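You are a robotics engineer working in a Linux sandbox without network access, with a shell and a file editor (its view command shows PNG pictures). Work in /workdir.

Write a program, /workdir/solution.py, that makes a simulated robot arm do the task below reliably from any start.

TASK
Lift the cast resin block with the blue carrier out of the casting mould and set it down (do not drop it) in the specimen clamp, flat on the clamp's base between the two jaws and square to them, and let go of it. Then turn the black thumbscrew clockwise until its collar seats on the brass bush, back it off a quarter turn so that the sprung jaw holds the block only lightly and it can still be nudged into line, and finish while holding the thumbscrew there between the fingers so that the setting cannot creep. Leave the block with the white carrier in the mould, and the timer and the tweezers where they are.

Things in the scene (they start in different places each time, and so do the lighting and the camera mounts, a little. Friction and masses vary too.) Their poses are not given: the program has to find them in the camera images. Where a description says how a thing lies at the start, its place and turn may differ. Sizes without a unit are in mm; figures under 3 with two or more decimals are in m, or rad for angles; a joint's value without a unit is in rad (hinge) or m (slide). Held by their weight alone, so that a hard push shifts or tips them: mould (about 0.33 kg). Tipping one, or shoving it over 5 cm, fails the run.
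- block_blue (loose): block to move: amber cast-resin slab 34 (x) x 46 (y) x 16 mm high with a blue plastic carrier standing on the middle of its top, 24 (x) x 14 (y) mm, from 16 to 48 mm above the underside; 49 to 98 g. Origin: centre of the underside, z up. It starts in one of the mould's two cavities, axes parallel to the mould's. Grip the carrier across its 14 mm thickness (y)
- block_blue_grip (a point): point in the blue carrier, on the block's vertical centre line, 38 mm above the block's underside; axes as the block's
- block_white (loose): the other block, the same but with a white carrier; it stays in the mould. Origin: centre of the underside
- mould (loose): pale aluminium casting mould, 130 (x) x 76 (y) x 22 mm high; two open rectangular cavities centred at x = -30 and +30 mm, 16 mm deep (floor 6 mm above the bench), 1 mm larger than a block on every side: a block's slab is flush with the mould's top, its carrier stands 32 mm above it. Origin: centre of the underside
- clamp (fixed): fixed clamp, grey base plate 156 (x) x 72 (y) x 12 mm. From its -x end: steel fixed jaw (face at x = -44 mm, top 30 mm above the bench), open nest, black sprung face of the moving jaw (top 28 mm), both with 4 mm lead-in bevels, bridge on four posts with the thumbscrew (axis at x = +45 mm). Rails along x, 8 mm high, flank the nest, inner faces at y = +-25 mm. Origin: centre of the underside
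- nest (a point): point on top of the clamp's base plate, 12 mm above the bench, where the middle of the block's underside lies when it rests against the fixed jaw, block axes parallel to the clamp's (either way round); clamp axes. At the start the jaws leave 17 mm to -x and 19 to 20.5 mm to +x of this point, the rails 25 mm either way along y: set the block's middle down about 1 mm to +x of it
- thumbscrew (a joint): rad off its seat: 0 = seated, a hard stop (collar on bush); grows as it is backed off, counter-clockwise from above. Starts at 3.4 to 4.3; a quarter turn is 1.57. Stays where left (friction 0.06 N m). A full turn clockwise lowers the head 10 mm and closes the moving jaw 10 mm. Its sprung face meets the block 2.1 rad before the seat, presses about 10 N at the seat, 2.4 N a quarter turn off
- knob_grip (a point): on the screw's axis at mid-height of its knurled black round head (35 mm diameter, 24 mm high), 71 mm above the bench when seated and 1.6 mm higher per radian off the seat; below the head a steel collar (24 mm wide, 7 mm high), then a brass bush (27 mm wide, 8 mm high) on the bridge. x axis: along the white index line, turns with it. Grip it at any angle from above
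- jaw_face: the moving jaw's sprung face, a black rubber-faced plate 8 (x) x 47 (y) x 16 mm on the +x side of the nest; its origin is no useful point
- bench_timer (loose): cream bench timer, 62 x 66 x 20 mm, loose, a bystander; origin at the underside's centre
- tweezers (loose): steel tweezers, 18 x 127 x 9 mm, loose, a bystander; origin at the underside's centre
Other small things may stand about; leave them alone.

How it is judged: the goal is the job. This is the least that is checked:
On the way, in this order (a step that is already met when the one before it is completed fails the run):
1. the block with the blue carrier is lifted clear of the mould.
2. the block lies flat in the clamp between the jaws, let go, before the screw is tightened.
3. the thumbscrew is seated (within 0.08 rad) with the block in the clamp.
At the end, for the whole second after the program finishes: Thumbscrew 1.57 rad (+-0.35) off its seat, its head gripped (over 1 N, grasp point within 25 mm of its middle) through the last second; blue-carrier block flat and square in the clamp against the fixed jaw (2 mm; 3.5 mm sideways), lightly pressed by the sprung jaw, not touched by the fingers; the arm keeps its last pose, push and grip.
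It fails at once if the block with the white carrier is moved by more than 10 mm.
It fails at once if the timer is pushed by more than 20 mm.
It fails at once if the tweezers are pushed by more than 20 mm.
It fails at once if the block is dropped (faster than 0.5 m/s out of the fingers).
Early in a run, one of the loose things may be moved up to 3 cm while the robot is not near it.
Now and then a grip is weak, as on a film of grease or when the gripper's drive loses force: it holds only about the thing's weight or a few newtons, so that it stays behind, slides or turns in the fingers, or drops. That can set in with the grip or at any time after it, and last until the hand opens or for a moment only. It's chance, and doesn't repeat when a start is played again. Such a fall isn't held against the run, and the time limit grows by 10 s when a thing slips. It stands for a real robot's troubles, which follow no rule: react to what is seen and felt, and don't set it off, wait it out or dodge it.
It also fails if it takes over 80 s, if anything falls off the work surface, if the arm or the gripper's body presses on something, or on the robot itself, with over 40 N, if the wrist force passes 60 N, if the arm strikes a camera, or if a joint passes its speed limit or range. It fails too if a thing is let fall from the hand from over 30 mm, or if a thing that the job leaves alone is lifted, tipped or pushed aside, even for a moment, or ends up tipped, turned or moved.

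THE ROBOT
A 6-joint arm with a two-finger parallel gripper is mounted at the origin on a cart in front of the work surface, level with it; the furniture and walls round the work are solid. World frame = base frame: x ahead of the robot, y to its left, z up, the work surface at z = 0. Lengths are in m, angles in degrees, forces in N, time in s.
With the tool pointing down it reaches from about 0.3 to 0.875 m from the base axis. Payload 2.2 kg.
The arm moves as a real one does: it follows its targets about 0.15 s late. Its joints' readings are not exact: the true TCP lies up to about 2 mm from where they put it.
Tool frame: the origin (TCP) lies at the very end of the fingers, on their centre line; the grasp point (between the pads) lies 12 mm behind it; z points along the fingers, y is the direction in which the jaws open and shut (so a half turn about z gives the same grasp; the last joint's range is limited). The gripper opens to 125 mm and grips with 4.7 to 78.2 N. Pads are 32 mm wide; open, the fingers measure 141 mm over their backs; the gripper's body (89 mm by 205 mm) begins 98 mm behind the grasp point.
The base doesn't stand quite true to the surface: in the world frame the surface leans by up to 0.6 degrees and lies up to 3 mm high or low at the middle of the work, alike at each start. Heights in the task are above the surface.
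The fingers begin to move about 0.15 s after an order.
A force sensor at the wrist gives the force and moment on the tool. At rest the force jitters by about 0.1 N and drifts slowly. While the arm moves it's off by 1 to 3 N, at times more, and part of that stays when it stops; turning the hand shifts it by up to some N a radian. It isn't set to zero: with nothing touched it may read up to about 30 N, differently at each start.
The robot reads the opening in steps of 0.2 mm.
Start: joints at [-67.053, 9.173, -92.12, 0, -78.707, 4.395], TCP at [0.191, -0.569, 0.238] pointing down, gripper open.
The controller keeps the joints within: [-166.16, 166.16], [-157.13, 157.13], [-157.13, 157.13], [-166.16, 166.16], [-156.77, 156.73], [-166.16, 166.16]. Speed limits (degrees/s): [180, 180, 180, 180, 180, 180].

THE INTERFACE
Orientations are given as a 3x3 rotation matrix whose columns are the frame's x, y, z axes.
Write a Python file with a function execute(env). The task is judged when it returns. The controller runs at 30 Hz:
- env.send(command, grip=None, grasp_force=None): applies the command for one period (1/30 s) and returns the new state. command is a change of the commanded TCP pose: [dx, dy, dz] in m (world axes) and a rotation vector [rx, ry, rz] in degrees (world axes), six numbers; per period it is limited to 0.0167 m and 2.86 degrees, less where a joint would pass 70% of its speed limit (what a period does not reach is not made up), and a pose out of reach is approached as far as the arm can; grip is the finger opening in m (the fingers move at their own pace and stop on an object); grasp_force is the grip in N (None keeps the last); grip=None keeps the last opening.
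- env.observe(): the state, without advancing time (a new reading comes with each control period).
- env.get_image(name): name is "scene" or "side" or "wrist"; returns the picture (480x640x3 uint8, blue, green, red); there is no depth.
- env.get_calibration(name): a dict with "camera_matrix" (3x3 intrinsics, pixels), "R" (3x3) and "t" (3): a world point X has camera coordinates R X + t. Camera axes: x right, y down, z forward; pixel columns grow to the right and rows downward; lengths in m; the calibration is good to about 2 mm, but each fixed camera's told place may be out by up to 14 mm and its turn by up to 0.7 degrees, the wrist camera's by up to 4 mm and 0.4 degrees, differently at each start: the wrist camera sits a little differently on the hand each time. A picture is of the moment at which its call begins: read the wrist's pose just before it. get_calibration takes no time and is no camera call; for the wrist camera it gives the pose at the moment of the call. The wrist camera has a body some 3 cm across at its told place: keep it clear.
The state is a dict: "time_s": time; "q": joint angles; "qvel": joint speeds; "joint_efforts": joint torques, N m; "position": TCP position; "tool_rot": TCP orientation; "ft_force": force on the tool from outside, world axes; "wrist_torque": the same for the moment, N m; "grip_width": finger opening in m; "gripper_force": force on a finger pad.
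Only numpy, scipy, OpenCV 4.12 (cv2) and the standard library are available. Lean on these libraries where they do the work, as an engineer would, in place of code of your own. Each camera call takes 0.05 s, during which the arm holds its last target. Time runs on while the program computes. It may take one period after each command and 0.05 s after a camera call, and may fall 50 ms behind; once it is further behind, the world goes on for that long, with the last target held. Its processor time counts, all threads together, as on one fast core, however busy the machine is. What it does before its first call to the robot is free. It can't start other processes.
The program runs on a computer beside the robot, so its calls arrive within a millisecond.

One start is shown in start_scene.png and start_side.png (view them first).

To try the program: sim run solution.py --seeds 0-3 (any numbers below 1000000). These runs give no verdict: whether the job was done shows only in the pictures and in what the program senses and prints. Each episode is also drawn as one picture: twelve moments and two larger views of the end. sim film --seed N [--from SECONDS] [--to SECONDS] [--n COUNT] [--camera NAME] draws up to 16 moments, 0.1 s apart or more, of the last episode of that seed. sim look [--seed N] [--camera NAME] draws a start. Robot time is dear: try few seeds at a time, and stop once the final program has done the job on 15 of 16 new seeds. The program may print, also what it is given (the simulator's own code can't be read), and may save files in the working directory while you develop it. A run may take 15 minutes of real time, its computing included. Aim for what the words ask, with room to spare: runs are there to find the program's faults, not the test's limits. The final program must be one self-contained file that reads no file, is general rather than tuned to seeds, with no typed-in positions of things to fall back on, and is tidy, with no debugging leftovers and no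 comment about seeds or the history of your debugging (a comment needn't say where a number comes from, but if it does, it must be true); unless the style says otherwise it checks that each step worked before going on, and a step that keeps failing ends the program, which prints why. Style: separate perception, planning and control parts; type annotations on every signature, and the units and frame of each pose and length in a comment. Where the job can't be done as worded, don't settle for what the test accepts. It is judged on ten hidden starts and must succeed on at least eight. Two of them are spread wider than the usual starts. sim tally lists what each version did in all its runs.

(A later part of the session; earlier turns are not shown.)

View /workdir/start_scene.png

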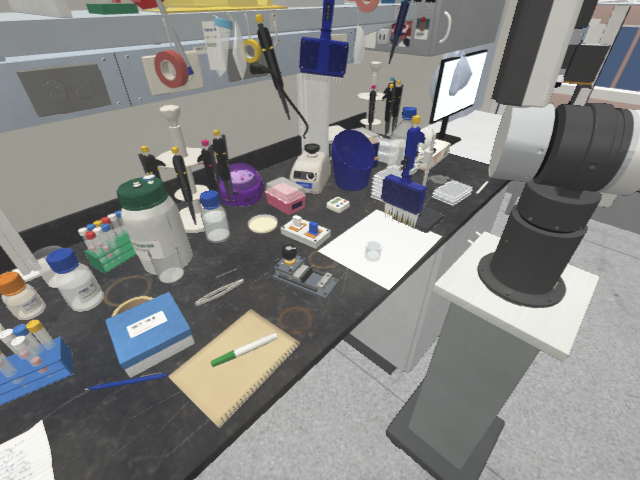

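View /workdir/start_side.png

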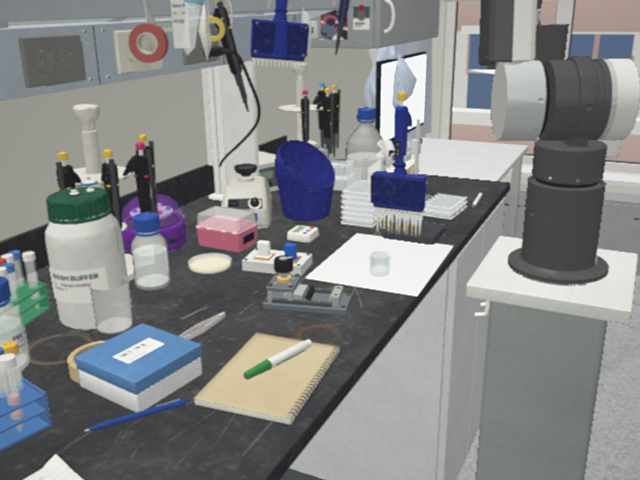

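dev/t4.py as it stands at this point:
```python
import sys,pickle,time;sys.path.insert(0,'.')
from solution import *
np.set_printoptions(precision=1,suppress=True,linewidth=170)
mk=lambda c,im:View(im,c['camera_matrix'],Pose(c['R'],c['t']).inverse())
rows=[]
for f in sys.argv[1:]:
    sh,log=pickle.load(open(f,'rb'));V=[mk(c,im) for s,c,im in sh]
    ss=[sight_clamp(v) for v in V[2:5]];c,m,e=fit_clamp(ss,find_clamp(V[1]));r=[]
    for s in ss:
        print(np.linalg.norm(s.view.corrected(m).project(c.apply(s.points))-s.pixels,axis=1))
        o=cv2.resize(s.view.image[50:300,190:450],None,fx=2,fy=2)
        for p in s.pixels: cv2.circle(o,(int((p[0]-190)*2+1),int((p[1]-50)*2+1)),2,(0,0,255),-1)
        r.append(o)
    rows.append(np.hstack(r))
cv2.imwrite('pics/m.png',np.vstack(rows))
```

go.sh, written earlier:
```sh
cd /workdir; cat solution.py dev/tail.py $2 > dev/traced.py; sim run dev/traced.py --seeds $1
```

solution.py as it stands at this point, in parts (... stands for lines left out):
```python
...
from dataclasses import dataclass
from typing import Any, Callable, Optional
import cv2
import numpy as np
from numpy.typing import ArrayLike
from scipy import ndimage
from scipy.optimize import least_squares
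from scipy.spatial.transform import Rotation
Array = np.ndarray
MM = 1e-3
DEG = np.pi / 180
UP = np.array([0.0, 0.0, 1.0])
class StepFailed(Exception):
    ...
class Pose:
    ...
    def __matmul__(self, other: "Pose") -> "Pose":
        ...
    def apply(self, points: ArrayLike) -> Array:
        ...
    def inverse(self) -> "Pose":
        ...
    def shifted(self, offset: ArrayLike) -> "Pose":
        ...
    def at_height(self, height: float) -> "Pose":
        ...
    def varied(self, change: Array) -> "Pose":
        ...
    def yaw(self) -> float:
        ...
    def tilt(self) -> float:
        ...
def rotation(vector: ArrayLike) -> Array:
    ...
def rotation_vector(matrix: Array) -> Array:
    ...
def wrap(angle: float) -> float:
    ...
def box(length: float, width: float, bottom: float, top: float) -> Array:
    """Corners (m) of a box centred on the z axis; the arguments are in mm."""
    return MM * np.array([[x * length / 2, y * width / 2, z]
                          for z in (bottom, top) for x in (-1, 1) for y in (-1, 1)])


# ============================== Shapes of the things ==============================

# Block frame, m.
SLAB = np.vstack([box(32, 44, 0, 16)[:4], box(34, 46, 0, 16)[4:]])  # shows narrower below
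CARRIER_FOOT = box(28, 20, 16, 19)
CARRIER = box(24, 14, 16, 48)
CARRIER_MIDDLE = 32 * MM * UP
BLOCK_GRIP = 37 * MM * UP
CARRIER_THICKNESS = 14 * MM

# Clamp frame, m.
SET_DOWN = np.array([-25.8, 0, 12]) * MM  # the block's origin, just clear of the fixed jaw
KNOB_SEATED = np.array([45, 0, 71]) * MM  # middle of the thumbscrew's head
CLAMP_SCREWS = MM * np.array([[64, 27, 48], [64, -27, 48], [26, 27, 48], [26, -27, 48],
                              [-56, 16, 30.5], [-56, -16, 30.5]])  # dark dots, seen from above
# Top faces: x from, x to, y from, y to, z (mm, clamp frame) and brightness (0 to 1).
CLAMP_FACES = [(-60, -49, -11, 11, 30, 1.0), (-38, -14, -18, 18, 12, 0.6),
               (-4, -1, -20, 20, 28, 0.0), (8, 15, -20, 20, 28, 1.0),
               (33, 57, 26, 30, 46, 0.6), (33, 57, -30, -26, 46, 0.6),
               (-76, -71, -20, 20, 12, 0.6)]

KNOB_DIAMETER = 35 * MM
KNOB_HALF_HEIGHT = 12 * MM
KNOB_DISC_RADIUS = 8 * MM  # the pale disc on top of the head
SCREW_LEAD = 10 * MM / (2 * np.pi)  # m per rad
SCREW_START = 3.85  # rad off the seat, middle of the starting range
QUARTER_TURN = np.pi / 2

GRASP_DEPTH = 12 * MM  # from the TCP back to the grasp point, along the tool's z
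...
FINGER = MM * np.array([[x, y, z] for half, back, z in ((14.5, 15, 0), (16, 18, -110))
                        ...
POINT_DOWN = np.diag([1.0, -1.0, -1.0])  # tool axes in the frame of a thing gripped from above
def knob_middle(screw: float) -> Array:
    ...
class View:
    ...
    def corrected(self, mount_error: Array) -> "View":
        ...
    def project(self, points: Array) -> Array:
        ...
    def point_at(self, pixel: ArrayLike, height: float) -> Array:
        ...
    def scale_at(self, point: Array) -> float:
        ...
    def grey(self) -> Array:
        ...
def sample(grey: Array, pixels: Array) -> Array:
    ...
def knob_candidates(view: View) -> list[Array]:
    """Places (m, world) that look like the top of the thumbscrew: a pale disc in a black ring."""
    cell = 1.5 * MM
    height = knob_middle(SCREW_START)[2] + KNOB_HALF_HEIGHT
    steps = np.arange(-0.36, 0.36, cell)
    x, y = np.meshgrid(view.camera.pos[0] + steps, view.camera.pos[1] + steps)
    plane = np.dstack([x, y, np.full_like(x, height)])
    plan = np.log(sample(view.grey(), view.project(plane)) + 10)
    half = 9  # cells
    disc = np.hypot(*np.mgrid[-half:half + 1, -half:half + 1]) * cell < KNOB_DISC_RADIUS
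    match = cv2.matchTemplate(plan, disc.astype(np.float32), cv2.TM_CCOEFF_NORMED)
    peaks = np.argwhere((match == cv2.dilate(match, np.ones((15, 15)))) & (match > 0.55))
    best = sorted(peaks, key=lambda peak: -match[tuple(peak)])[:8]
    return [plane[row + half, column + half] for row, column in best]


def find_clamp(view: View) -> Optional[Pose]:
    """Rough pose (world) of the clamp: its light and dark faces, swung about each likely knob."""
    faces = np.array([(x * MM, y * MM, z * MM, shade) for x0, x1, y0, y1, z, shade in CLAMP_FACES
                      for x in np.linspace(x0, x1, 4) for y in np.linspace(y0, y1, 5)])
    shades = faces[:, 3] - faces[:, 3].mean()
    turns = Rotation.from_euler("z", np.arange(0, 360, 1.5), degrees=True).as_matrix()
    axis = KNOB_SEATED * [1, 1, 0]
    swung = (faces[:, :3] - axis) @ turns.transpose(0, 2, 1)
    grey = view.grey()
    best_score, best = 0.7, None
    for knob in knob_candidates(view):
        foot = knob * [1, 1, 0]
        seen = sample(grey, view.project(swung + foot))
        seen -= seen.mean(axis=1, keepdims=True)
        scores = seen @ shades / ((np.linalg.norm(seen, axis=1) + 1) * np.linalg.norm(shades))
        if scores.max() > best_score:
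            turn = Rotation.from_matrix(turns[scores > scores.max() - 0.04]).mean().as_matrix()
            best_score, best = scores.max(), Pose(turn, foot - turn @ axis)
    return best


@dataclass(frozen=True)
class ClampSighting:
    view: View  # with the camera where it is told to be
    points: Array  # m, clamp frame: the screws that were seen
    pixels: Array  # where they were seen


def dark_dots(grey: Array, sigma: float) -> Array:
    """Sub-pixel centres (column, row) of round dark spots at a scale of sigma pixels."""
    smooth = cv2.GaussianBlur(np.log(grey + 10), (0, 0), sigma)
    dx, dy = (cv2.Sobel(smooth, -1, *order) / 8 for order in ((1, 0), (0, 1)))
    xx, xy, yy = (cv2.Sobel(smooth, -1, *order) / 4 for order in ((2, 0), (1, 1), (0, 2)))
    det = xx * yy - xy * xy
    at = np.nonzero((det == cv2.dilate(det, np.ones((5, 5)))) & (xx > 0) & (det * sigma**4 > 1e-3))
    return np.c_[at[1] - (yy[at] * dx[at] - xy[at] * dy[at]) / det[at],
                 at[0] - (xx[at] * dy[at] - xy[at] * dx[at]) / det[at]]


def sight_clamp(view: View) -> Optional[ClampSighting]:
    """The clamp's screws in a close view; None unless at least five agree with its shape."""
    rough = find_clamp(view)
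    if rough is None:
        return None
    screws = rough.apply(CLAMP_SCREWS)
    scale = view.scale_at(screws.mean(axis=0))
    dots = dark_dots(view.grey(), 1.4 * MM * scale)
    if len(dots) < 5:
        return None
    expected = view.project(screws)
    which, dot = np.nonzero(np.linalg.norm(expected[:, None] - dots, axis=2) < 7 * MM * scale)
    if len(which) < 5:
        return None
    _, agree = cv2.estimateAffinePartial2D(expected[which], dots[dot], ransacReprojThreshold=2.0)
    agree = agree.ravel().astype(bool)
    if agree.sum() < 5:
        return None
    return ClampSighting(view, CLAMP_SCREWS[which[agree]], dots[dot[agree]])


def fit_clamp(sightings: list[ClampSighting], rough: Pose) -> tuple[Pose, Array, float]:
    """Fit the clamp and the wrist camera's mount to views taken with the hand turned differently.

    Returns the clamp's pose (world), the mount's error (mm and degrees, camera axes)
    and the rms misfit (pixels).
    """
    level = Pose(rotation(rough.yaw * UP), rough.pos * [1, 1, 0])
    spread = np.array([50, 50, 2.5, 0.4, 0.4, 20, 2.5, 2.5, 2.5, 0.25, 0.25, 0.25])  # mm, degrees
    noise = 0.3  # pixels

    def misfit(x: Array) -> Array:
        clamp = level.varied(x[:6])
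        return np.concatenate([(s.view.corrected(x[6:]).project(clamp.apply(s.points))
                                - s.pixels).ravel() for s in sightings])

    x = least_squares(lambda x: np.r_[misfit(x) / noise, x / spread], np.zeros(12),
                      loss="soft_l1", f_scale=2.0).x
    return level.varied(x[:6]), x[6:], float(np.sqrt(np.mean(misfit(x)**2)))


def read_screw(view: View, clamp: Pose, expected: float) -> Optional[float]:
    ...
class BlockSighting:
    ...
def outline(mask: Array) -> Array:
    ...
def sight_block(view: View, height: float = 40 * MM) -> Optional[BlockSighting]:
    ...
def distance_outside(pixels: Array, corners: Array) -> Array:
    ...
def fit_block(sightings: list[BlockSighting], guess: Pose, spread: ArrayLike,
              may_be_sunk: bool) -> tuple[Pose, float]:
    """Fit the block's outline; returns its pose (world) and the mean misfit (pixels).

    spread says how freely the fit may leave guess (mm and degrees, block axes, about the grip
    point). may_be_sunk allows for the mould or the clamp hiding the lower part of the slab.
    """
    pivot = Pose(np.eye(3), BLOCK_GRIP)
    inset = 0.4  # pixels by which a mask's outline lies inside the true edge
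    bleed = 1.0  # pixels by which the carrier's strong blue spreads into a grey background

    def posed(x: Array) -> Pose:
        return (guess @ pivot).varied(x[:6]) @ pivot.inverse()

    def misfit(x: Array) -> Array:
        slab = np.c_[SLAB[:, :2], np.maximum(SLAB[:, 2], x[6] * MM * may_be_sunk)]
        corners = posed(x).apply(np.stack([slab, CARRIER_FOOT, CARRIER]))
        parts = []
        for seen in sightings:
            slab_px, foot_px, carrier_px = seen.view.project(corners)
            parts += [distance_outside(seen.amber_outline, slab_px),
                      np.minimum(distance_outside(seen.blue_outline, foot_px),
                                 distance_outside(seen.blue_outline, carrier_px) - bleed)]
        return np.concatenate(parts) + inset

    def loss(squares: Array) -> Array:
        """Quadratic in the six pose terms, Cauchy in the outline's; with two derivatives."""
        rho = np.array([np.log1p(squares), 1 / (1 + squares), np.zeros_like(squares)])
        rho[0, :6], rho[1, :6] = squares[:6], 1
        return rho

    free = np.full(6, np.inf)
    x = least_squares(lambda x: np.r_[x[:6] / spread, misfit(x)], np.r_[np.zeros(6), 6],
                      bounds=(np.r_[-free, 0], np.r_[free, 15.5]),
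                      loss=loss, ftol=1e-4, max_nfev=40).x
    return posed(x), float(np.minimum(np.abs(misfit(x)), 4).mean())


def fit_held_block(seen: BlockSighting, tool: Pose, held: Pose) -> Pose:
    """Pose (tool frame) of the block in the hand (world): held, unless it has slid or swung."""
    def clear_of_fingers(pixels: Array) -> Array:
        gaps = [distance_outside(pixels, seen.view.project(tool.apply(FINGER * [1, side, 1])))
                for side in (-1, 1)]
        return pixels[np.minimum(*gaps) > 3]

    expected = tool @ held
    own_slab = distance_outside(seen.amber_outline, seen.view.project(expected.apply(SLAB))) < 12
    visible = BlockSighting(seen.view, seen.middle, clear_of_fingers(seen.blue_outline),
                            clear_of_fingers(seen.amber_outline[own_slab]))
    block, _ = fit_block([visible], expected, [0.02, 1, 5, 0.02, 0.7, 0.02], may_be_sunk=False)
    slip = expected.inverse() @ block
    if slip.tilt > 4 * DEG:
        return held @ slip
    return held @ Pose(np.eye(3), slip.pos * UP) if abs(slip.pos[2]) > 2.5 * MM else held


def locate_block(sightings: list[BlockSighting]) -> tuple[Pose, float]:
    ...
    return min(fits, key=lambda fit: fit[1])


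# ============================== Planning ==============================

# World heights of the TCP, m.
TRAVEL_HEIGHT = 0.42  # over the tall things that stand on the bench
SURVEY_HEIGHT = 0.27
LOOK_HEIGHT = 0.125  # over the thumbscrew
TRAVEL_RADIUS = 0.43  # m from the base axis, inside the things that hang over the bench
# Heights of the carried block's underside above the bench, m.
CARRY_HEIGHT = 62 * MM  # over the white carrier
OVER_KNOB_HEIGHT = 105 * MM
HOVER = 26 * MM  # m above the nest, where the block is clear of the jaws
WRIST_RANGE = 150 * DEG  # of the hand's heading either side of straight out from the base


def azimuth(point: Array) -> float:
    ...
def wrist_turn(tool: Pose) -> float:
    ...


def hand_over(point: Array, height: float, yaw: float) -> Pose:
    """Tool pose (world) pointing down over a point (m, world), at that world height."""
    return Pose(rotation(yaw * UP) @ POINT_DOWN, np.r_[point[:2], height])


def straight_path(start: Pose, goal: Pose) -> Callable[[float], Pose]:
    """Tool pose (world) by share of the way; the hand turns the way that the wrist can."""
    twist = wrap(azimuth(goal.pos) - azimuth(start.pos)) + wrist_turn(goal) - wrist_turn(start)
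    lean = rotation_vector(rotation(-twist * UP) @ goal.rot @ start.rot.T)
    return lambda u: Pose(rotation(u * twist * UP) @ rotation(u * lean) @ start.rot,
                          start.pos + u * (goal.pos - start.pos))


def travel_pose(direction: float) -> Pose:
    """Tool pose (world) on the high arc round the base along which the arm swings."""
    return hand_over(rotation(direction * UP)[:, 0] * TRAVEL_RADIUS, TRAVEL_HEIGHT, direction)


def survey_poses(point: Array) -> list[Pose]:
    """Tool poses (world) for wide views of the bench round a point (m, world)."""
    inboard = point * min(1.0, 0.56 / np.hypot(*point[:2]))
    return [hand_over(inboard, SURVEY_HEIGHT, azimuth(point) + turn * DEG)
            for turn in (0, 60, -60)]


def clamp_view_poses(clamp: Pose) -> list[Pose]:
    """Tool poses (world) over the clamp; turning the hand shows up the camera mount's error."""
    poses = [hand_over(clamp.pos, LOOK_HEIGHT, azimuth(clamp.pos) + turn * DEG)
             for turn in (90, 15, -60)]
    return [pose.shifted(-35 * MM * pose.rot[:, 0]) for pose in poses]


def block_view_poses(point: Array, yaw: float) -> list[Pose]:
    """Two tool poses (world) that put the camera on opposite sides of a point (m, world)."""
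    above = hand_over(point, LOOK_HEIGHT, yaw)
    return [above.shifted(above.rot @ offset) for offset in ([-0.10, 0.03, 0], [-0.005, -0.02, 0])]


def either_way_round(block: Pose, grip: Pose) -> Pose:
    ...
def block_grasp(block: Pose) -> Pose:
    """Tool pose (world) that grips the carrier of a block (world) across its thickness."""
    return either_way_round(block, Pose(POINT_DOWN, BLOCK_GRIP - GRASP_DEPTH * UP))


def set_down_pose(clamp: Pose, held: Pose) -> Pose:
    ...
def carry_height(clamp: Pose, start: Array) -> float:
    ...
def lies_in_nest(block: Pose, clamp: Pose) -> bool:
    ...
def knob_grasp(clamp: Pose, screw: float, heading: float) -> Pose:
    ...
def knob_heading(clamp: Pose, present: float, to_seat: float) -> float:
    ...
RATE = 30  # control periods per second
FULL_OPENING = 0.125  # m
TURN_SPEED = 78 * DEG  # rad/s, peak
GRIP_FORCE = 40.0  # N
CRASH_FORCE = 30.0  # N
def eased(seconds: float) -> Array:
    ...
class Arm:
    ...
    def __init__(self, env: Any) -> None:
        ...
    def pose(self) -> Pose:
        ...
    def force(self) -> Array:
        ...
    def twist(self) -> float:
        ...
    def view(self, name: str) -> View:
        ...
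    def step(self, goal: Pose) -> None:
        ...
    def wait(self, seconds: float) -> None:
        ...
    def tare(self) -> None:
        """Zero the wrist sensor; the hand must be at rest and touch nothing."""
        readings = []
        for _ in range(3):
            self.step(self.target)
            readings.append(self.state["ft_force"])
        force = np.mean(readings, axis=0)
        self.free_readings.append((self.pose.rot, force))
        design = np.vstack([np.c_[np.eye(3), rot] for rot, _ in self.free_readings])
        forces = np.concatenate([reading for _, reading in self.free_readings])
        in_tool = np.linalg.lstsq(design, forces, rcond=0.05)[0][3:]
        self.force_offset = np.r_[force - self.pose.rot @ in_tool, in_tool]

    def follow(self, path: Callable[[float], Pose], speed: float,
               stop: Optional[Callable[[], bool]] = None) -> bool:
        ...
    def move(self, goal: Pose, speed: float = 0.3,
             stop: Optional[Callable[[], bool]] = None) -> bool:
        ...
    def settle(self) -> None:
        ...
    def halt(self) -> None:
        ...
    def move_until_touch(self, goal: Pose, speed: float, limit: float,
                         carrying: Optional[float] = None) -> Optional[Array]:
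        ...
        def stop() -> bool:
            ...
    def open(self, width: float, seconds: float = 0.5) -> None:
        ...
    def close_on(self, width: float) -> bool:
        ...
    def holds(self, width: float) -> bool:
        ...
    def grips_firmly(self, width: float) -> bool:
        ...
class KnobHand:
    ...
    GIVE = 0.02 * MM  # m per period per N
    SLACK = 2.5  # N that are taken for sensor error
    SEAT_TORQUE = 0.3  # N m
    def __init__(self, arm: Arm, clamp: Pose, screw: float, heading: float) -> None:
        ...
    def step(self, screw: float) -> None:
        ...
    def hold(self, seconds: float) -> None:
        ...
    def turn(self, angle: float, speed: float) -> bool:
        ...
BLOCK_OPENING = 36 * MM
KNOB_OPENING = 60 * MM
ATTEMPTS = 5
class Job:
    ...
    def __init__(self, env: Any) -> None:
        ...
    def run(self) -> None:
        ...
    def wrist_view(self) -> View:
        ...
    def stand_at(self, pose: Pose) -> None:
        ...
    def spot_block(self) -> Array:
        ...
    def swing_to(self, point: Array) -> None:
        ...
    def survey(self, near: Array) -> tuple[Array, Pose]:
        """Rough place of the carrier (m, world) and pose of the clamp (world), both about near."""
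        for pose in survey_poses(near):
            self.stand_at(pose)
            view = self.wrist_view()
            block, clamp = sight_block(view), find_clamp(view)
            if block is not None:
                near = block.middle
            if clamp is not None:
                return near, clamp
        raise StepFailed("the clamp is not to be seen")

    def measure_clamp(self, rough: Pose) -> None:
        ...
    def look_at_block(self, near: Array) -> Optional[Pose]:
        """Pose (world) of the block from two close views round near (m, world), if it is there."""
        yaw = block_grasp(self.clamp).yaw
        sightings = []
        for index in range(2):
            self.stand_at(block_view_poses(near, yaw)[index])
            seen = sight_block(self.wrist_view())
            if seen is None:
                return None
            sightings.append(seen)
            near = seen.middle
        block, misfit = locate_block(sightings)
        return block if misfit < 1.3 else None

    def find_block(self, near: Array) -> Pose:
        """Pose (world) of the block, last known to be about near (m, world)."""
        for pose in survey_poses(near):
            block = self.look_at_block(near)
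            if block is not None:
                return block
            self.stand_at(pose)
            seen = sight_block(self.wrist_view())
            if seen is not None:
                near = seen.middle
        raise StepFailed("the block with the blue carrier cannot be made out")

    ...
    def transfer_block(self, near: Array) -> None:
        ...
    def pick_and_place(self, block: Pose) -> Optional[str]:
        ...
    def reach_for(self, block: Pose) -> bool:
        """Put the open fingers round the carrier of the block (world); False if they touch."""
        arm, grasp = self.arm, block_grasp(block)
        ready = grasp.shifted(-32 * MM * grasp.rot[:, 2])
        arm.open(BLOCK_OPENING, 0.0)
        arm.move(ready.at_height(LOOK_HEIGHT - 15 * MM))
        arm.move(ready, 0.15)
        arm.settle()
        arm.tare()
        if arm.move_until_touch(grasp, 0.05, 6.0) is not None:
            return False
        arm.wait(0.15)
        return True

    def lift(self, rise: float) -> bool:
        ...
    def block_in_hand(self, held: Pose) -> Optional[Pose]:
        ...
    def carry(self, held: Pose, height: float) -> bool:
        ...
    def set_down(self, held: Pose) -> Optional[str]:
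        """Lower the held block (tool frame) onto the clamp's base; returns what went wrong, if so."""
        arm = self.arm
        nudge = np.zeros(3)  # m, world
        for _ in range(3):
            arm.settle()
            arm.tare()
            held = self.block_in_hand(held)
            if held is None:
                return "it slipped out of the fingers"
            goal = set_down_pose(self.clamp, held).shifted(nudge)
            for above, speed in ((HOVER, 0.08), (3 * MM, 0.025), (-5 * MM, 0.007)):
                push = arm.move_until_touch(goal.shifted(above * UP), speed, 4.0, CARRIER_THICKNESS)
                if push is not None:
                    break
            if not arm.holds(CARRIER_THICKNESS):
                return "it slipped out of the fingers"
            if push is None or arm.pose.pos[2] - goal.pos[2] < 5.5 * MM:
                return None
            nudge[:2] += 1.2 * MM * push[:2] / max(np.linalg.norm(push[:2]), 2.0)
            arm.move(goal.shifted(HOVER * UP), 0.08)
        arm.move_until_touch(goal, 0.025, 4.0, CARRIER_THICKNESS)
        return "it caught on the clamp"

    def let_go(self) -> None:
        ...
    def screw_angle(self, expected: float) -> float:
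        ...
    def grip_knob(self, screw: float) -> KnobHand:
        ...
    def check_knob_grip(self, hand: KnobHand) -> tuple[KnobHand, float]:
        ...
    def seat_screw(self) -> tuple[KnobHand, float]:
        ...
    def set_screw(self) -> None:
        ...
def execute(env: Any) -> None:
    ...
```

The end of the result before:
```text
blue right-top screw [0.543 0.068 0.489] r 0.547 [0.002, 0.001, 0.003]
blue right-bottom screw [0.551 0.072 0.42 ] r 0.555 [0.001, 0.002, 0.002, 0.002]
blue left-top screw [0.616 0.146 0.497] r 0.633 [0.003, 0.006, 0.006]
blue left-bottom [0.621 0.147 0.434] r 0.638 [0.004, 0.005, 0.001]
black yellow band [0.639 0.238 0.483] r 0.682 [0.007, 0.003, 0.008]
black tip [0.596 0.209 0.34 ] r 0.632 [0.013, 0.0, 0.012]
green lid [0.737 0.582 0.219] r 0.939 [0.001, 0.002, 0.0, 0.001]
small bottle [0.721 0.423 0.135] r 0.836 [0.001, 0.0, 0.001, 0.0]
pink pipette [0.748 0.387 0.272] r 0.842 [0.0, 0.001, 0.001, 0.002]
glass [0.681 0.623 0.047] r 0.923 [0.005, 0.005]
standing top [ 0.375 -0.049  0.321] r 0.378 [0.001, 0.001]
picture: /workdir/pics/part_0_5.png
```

```bash
cd /workdir; python3 - <<'E'
s=open('solution.py').read()
def rep(a,b):
    global s
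    assert s.count(a)==1,a
    s=s.replace(a,b)
def between(a,b,new):
    global s
    i=s.index(a);j=s.index(b,i);s=s[:i]+new+s[j:]
rep('''    bleed = 1.0  # pixels by which the carrier's strong blue spreads into a grey background
''','')
rep(" - bleed)]",")]")
rep('''    return held @ Pose(np.eye(3), slip.pos * UP) if abs(slip.pos[2]) > 2.5 * MM else held''','''    return held if -1.5 * MM < slip.pos[2] < 6 * MM else held @ Pose(np.eye(3), slip.pos * UP)''')
between("def sight_clamp(","def fit_clamp(",'''def sight_clamp(view: View) -> Optional[ClampSighting]:
    """The clamp's screws in a close view; None unless at least five agree with its shape."""
    rough = find_clamp(view)
    if rough is None:
        return None
    grey, screws = view.grey(), rough.apply(CLAMP_SCREWS)
    expected = view.project(screws)
    dots = np.array([dark_dot(grey, pixel, size * view.scale_at(screw), 5 * MM * view.scale_at(screw))
                     for screw, size, pixel in zip(screws, CLAMP_SCREW_SIZES, expected)])
    found = np.flatnonzero(np.isfinite(dots[:, 0]))
    if len(found) < 5:
        return None
    _, agree = cv2.estimateAffinePartial2D(expected[found], dots[found], ransacReprojThreshold=2.5)
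    found = found[agree.ravel() > 0]
    return ClampSighting(view, CLAMP_SCREWS[found], dots[found]) if len(found) >= 5 else None


''')
between("def dark_dots(","def sight_clamp(",'''def dark_dot(grey: Array, near: Array, size: float, reach: float) -> Array:
    """Centre (column, row) of the best dark dot of that size within reach of near; NaN if none.

    All lengths are in pixels.
    """
    half, sigma = int(reach + 2 * size), 0.3 * size
    patch = cv2.getRectSubPix(grey, (2 * half + 1, 2 * half + 1), tuple(np.round(near)))
    smooth = cv2.GaussianBlur(np.log(patch + 10), (0, 0), sigma)
    dx, dy = (cv2.Sobel(smooth, -1, *order) / 8 for order in ((1, 0), (0, 1)))
    xx, xy, yy = (cv2.Sobel(smooth, -1, *order) / 4 for order in ((2, 0), (1, 1), (0, 2)))
    within = np.hypot(*np.mgrid[-half:half + 1, -half:half + 1]) < reach
    roundness = (xx * yy - xy * xy) * sigma**4 * (within & (xx > 0))
    at = np.unravel_index(roundness.argmax(), roundness.shape)
    if roundness[at] < 1e-3:
        return np.full(2, np.nan)
    fraction = np.linalg.solve([[xx[at], xy[at]], [xy[at], yy[at]]], [-dx[at], -dy[at]])
    return np.round(near) - half + at[::-1] + fraction


''')
rep('''# Top faces:''','''CLAMP_SCREW_SIZES = MM * np.array([8, 8, 8, 8, 5, 5])  # diameters
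# Top faces:''')
between("CLAMP_FACES =","KNOB_DIAMETER =",'''CLAMP_FACES = [(-60, -49, -11, 11, 30, 1.0), (-38, -14, -21, 21, 12, 0.8),
               (-5, -2, -20, 20, 28, 0.0), (8, 15, -20, 20, 28, 1.0),
               (33, 57, 26, 30, 46, 0.8), (33, 57, -30, -26, 46, 0.8),
               (-76, -71, -20, 20, 12, 0.8),
               (-40, 10, 28, 31, 20, 0.4), (-40, 10, -31, -28, 20, 0.4)]

''')
rep("SURVEY_HEIGHT = 0.27\n","")
rep("LOOK_HEIGHT = 0.125","LOOK_HEIGHT = 0.115")
rep("LOOK_HEIGHT - 15 * MM","LOOK_HEIGHT - 10 * MM")
rep('''# Heights of the carried''','''WRIST_REACH = 0.49  # m, world x: keeps the wrist in front of the things that hang over the bench
HAND_LENGTH = 0.40  # m, roughly, from the TCP up to the wrist
# Heights of the carried''')
rep('''def straight_path(''','''def leaned(tool: Pose, angle: float) -> Pose:
    """The tool pose (world) turned about its jaw axis so that the wrist draws back."""
    return Pose(tool.rot @ rotation([0, angle, 0]), tool.pos)


def lean_for(point: Array) -> float:
    """The lean with which the hand reaches a point (m, world) under the overhanging things."""
    return float(np.clip((point[0] - WRIST_REACH) / HAND_LENGTH, 0, 18 * DEG))


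def straight_path(''')
between("def survey_poses(","def clamp_view_poses(",'''def survey_poses(point: Array) -> list[Pose]:
    """Tool poses (world) for wide views of the bench round a point (m, world)."""
    return [leaned(travel_pose(azimuth(point) + turn * DEG), 18 * DEG) for turn in (0, 15, -15)]


''')
rep('''    return [above.shifted(above.rot @ offset) for offset in ([-0.10, 0.03, 0], [-0.005, -0.02, 0])]''','''    return [leaned(above.shifted(above.rot @ offset), lean_for(point))
            for offset in ([-0.09, 0.025, 0], [0, -0.025, 0])]''')
rep('''    return either_way_round(block, Pose(POINT_DOWN, BLOCK_GRIP - GRASP_DEPTH * UP))''','''    lean = lean_for(block.pos)
    tip_dip = FINGER[:, 0].max() * np.sin(lean)  # m by which leaning lowers a fingertip's corner
    tool = leaned(either_way_round(block, Pose(POINT_DOWN, BLOCK_GRIP + tip_dip / 2 * UP)), lean)
    return tool.shifted(GRASP_DEPTH * tool.rot[:, 2])''')
rep('''                return block
            self.stand_at(pose)
''','''                return block
            under_survey = travel_pose(azimuth(near)).at_height(LOOK_HEIGHT)
            self.arm.move(under_survey)
            self.stand_at(survey_poses(near)[0])
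''')
rep('''        for pose in survey_poses(near):
            block = self.look_at_block(near)''','''        for _ in range(3):
            block = self.look_at_block(near)''')
rep('''                near = seen.middle
        raise StepFailed("the block with the blue carrier cannot''','''                near = seen.middle
            self.arm.move(under_survey)
        raise StepFailed("the block with the blue carrier cannot''')
open('solution.py','w').write(s)
E
cat > dev/t6.py <<'E'
import sys,pickle,glob;sys.path.insert(0,'.')
src=open('solution.py').read().replace("        if scores.max() > best_score:","        SC.append(round(float(scores.max()),2))\n        if scores.max() > best_score:").replace("    best = sorted(peaks","    PK[:]=sorted(match[tuple(peaks.T)])[::-1]\n    best = sorted(peaks")
SC=[];PK=[];exec(src)
np.set_printoptions(precision=2,suppress=True,linewidth=170)
mk=lambda c,im:View(im,c['camera_matrix'],Pose(c['R'],c['t']).inverse())
for f in sorted(glob.glob('data/r*.pkl')):
    sh,log=pickle.load(open(f,'rb'));V=[mk(c,im) for s,c,im in sh]
    if len(V)<5: continue
    ss=[sight_clamp(v) for v in V[2:5]];c,m,e=fit_clamp([s for s in ss if s],find_clamp(V[2]));o=''
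    for v in V[1:5]:
        SC.clear();r=find_clamp(v);k=int(np.argmax(SC));o+=f' | k{k}:{PK[k]:.2f} {sorted(SC)[::-1][:2]} {r and round(wrap(r.yaw-c.yaw)/DEG,1)}'
    print(f[5:11],[s and len(s.points) for s in ss],round(e,2),o)
E
python3 dev/t6.py; bash dev/go.sh 4-5
```

```text
r03186 [5, 6, 6] 0.14  | k0:0.80 [0.96, 0.49] 0.5 | k0:0.83 [0.96, 0.52] -0.2 | k0:0.80 [0.97, 0.38] -0.2 | k0:0.78 [0.96, 0.4] -1.0
r04200 [6, 6, 6] 0.18  | k0:0.79 [0.8, 0.72] -0.6 | k0:0.78 [0.95, 0.52] 0.1 | k0:0.71 [0.96, 0.45] 0.1 | k0:0.72 [0.95, 0.37] 0.1
r53595 [6, 5, 6] 0.39  | k0:0.75 [0.95, 0.5] 0.4 | k0:0.79 [0.99, 0.44] 0.4 | k0:0.78 [0.98, 0.37] 0.4 | k0:0.75 [0.98, 0.38] -0.4
r93077 [6, 6, 6] 0.3  | k0:0.76 [0.96, 0.47] 0.6 | k0:0.80 [0.96, 0.55] -0.2 | k0:0.80 [0.96, 0.39] 0.6 | k0:0.76 [0.94, 0.54] -0.2
r97535 [5, 6, 6] 0.17  | k0:0.76 [0.98, 0.47] 0.5 | k0:0.79 [0.98, 0.53] 0.5 | k0:0.77 [0.97, 0.61] 0.5 | k0:0.77 [0.98, 0.46] -0.3
seed 4: ran (42.53 s, 0.05 s of it while the program computed)
  peaks (forces smoothed over 0.04 s; joint_speed as a share of its limit): {'wrist_N': 9.6, 'joint_speed': 0.49}
  printed:
     10.3 fit_clamp [[414.8 325.5  -2.1] yaw -13.4 tilt 0.2] [ 0.9  2.2 -1.7  0.1  0.1  0. ] 0.470 
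     12.8 locate_block [[576.5 175.3   4.7] yaw 175.6 tilt 0.5] 0.406 
     15.6 move_until_touch None z 31.9 goal 31.7 F [-0.1 -0.2 -0.6]
     17.7 lift True 
     17.7 inhand [[ 0.6 -0.   2.3] yaw -0.0 tilt 0.9] 0.147
     19.9 inhand [[0.6 0.  4.5] yaw -0.0 tilt 0.9] 0.257
     21.1 move_until_touch None z 63.0 goal 61.9 F [-0.2 -0.1 -0.8]
     22.4 move_until_touch None z 38.7 goal 38.9 F [ 0.6  0.1 -0.5]
     23.9 move_until_touch [-0.7 -0.2  4. ] z 30.8 goal 30.9 F [-1.2 -1.   7.3]
     27.4 locate_block [[388.5 329.6  10.8] yaw 166.8 tilt 1.4] 0.398 
     27.4 lies_in_nest True [[-26.5  -2.1  13.1] yaw -179.8 tilt 1.6]
     27.4 screw_angle 4.154 
     31.7 move_until_touch None z 64.6 goal 63.6 F [-0.3 -0.1 -0.3]
     35.0 turn False hand 2.05 shift [ 0.   0.2 -0.4] F [-0.4  2.6  0.5] tw 0.04
     35.0 screw_angle 2.042 
     37.2 turn False hand 0.16 shift [ 0.   0.4 -0.2] F [1.5 0.8 1.9] tw 0.14
     37.2 screw_angle 0.157 
     38.7 turn True hand -0.01 shift [ 0.   0.4 -0.2] F [ 0.6 -0.6  2.6] tw 0.49
     38.7 screw_angle -0.000 
     40.9 turn False hand 1.56 shift [0.  0.4 1. ] F [ 0.1  0.2 -5.4] tw -0.07
     41.2 screw_angle 1.536 
    Done: holding the thumbscrew 1.54 rad off its seat.
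    data/r12815.pkl q6 -108.0 131.0 grip 39.99298274517059
seed 5: ran (39.93 s)
  peaks (forces smoothed over 0.04 s; joint_speed as a share of its limit): {'wrist_N': 5.58, 'joint_speed': 0.46}
  printed:
      9.5 fit_clamp [[425.6 383.7  -1.3] yaw -0.1 tilt 0.4] [ 0.2  4.4 -0.5  0.1 -0.1 -0. ] 0.373 
     12.0 locate_block [[572.  217.6   4.8] yaw 179.2 tilt 0.6] 0.404 
     14.7 move_until_touch None z 32.0 goal 31.7 F [ 0.2  0.2 -0.3]
     16.9 lift True 
     16.9 inhand [[ 0.9 -0.   4.7] yaw -0.0 tilt 1.3] 1.270
     20.2 move_until_touch None z 65.1 goal 63.1 F [ 0.  -0.2 -0.6]
     21.5 move_until_touch None z 40.7 goal 40.1 F [ 0.  -0.2 -0.1]
     22.6 move_until_touch [-0.6 -0.6  5.3] z 37.0 goal 32.1 F [-0.3 -0.7  6.2]
     26.0 locate_block [[399.8 384.2  12.3] yaw 179.9 tilt 1.6] 0.472 
     26.0 lies_in_nest True [[-25.7   0.5  13.8] yaw 179.9 tilt 1.9]
     26.0 screw_angle 3.438 
     29.7 move_until_touch None z 65.5 goal 63.5 F [-0.1  0.  -0.9]
     32.9 turn False hand 1.34 shift [0.  0.2 0. ] F [-1.3  2.4  3.4] tw 0.26
     32.9 screw_angle 1.326 
     34.5 turn False hand 0.16 shift [-0.   0.8  0.3] F [ 1.2  3.1 -0.4] tw -0.20
     34.5 screw_angle 0.140 
     36.1 turn True hand -0.02 shift [ 0.3  0.8 -0.2] F [ 2.9  1.1 -2.3] tw 0.14
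     36.1 screw_angle -0.017 
     38.3 turn False hand 1.55 shift [0.3 0.8 0.6] F [-0.5  0.2 -3.3] tw 0.25
     38.6 screw_angle 1.536 
    Done: holding the thumbscrew 1.55 rad off its seat.
    data/r04200.pkl q6 -89.0 131.0 grip 39.98874127864838
seed 4 drawn, picture: /workdir/pics/film_12_4.png
seed 5 drawn, picture: /workdir/pics/film_12_5.png
2 run
```

```bash
cd /workdir; python3 -c "
import pickle,numpy as np,cv2
np.set_printoptions(precision=2,suppress=True)
sh,log=pickle.load(open('data/r12815.pkl','rb'))
for s,c,k in log[::3]:
  if 21.8<s['time_s']<24.8: print(round(s['time_s'],2),s['position']*1e3,s['wrist_torque'],s['ft_force'],round(s['gripper_force']))
R=[]
for f in('12815','04200'):
  sh,log=pickle.load(open(f'data/r{f}.pkl','rb'))
  R.append(np.hstack([cv2.resize(sh[i][2][y:y+260,220:420],None,fx=2.3,fy=2.3,interpolation=2) for i,y in((6,110),(7,120),(8,120),(10,70))]))
cv2.imwrite('pics/m2.png',np.vstack(R))
"; python3 dev/t4.py data/r12815.pkl data/r04200.pkl
```

View /workdir/pics/m2.png

View /workdir/pics/m.png

```text
21.88 [390.38 330.23  49.19] [-0.02  0.4  -0.04] [-5.95 -2.44 -1.87] 10
21.98 [390.35 330.37  46.72] [ 0.06  0.48 -0.04] [-6.13 -1.83 -2.18] 10
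22.08 [390.21 330.2   44.14] [ 0.04  0.48 -0.03] [-6.01 -1.8  -2.48] 10
22.18 [390.2  330.25  41.71] [ 0.04  0.47 -0.04] [-5.54 -1.57 -3.16] 10
22.28 [390.15 330.16  39.58] [ 0.05  0.47 -0.04] [-5.45 -2.11 -3.53] 10
22.38 [390.09 330.1   38.35] [ 0.04  0.48 -0.04] [-5.12 -2.21 -3.01] 10
22.48 [390.14 330.26  38.08] [ 0.06  0.51 -0.04] [-5.97 -1.8  -2.88] 10
22.58 [390.22 330.38  37.97] [ 0.07  0.54 -0.02] [-5.93 -2.13 -2.9 ] 10
22.68 [390.26 330.43  37.64] [ 0.05  0.52 -0.03] [-5.96 -2.25 -2.95] 10
22.78 [390.21 330.35  36.99] [ 0.06  0.53 -0.03] [-6.39 -1.97 -2.74] 10
22.88 [390.32 330.3   36.42] [ 0.    0.55 -0.03] [-6.33 -2.41 -1.15] 10
22.98 [390.51 330.29  35.87] [-0.03  0.48 -0.05] [-6.11 -2.54 -1.47] 10
23.08 [390.47 330.31  35.1 ] [-0.01  0.48 -0.04] [-6.51 -2.12 -1.27] 10
23.18 [390.41 330.33  34.33] [ 0.    0.48 -0.03] [-6.21 -1.88 -1.46] 10
23.28 [390.36 330.33  33.6 ] [ 0.03  0.48 -0.02] [-6.02 -1.84 -1.01] 10
23.38 [390.36 330.34  32.91] [ 0.05  0.47 -0.01] [-6.22 -2.13 -1.45] 10
23.48 [390.34 330.35  32.21] [ 0.06  0.46 -0.01] [-6.19 -1.9  -1.17] 10
23.58 [390.3  330.34  31.5 ] [ 0.08  0.48 -0.01] [-6.09 -1.94 -1.32] 10
23.68 [390.37 330.34  30.96] [ 0.03  0.52 -0.02] [-6.56 -1.97  0.66] 11
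23.78 [390.54 330.28  30.81] [-0.17  0.53 -0.07] [-7.05 -2.57  2.79] 11
23.88 [390.68 330.28  30.78] [-0.26  0.51 -0.11] [-7.22 -2.98  4.37] 10
23.98 [390.71 330.27  30.78] [-0.3   0.51 -0.11] [-7.39 -3.11  4.45] 10
24.08 [390.72 330.26  30.76] [-0.3   0.51 -0.11] [-7.34 -3.14  4.5 ] 10
24.18 [391.54 332.47  30.96] [0.66 0.26 0.09] [-4.74  1.51  0.19] 1
24.28 [391.62 332.59  30.99] [0.6  0.21 0.09] [-5.42  0.66  0.63] 1
24.38 [391.65 332.68  30.9 ] [0.87 0.17 0.12] [-5.49  1.73  1.74] 2
24.48 [391.63 332.64  30.88] [0.99 0.09 0.15] [-4.93  2.26  1.93] 2
24.58 [391.54 332.38  30.92] [ 1.16 -0.06  0.19] [-4.83  2.92  1.95] 2
24.68 [390.32 329.85  30.92] [0.5  0.19 0.09] [-3.7   2.19 -2.34] 1
24.78 [385.12 323.66  34.49] [-0.05  0.59 -0.07] [-5.94 -3.37 -4.55] 0
Traceback (most recent call last):
  File "/workdir/dev/t4.py", line 8, in <module>
    ss=[sight_clamp(v) for v in V[2:5]];c,m,e=fit_clamp(ss,find_clamp(V[1]));r=[]
                                              ~~~~~~~~~^^^^^^^^^^^^^^^^^^^^^
  File "/workdir/solution.py", line 254, in fit_clamp
    level = Pose(rotation(rough.yaw * UP), rough.pos * [1, 1, 0])
                          ^^^^^^^^^
AttributeError: 'NoneType' object has no attribute 'yaw'
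```

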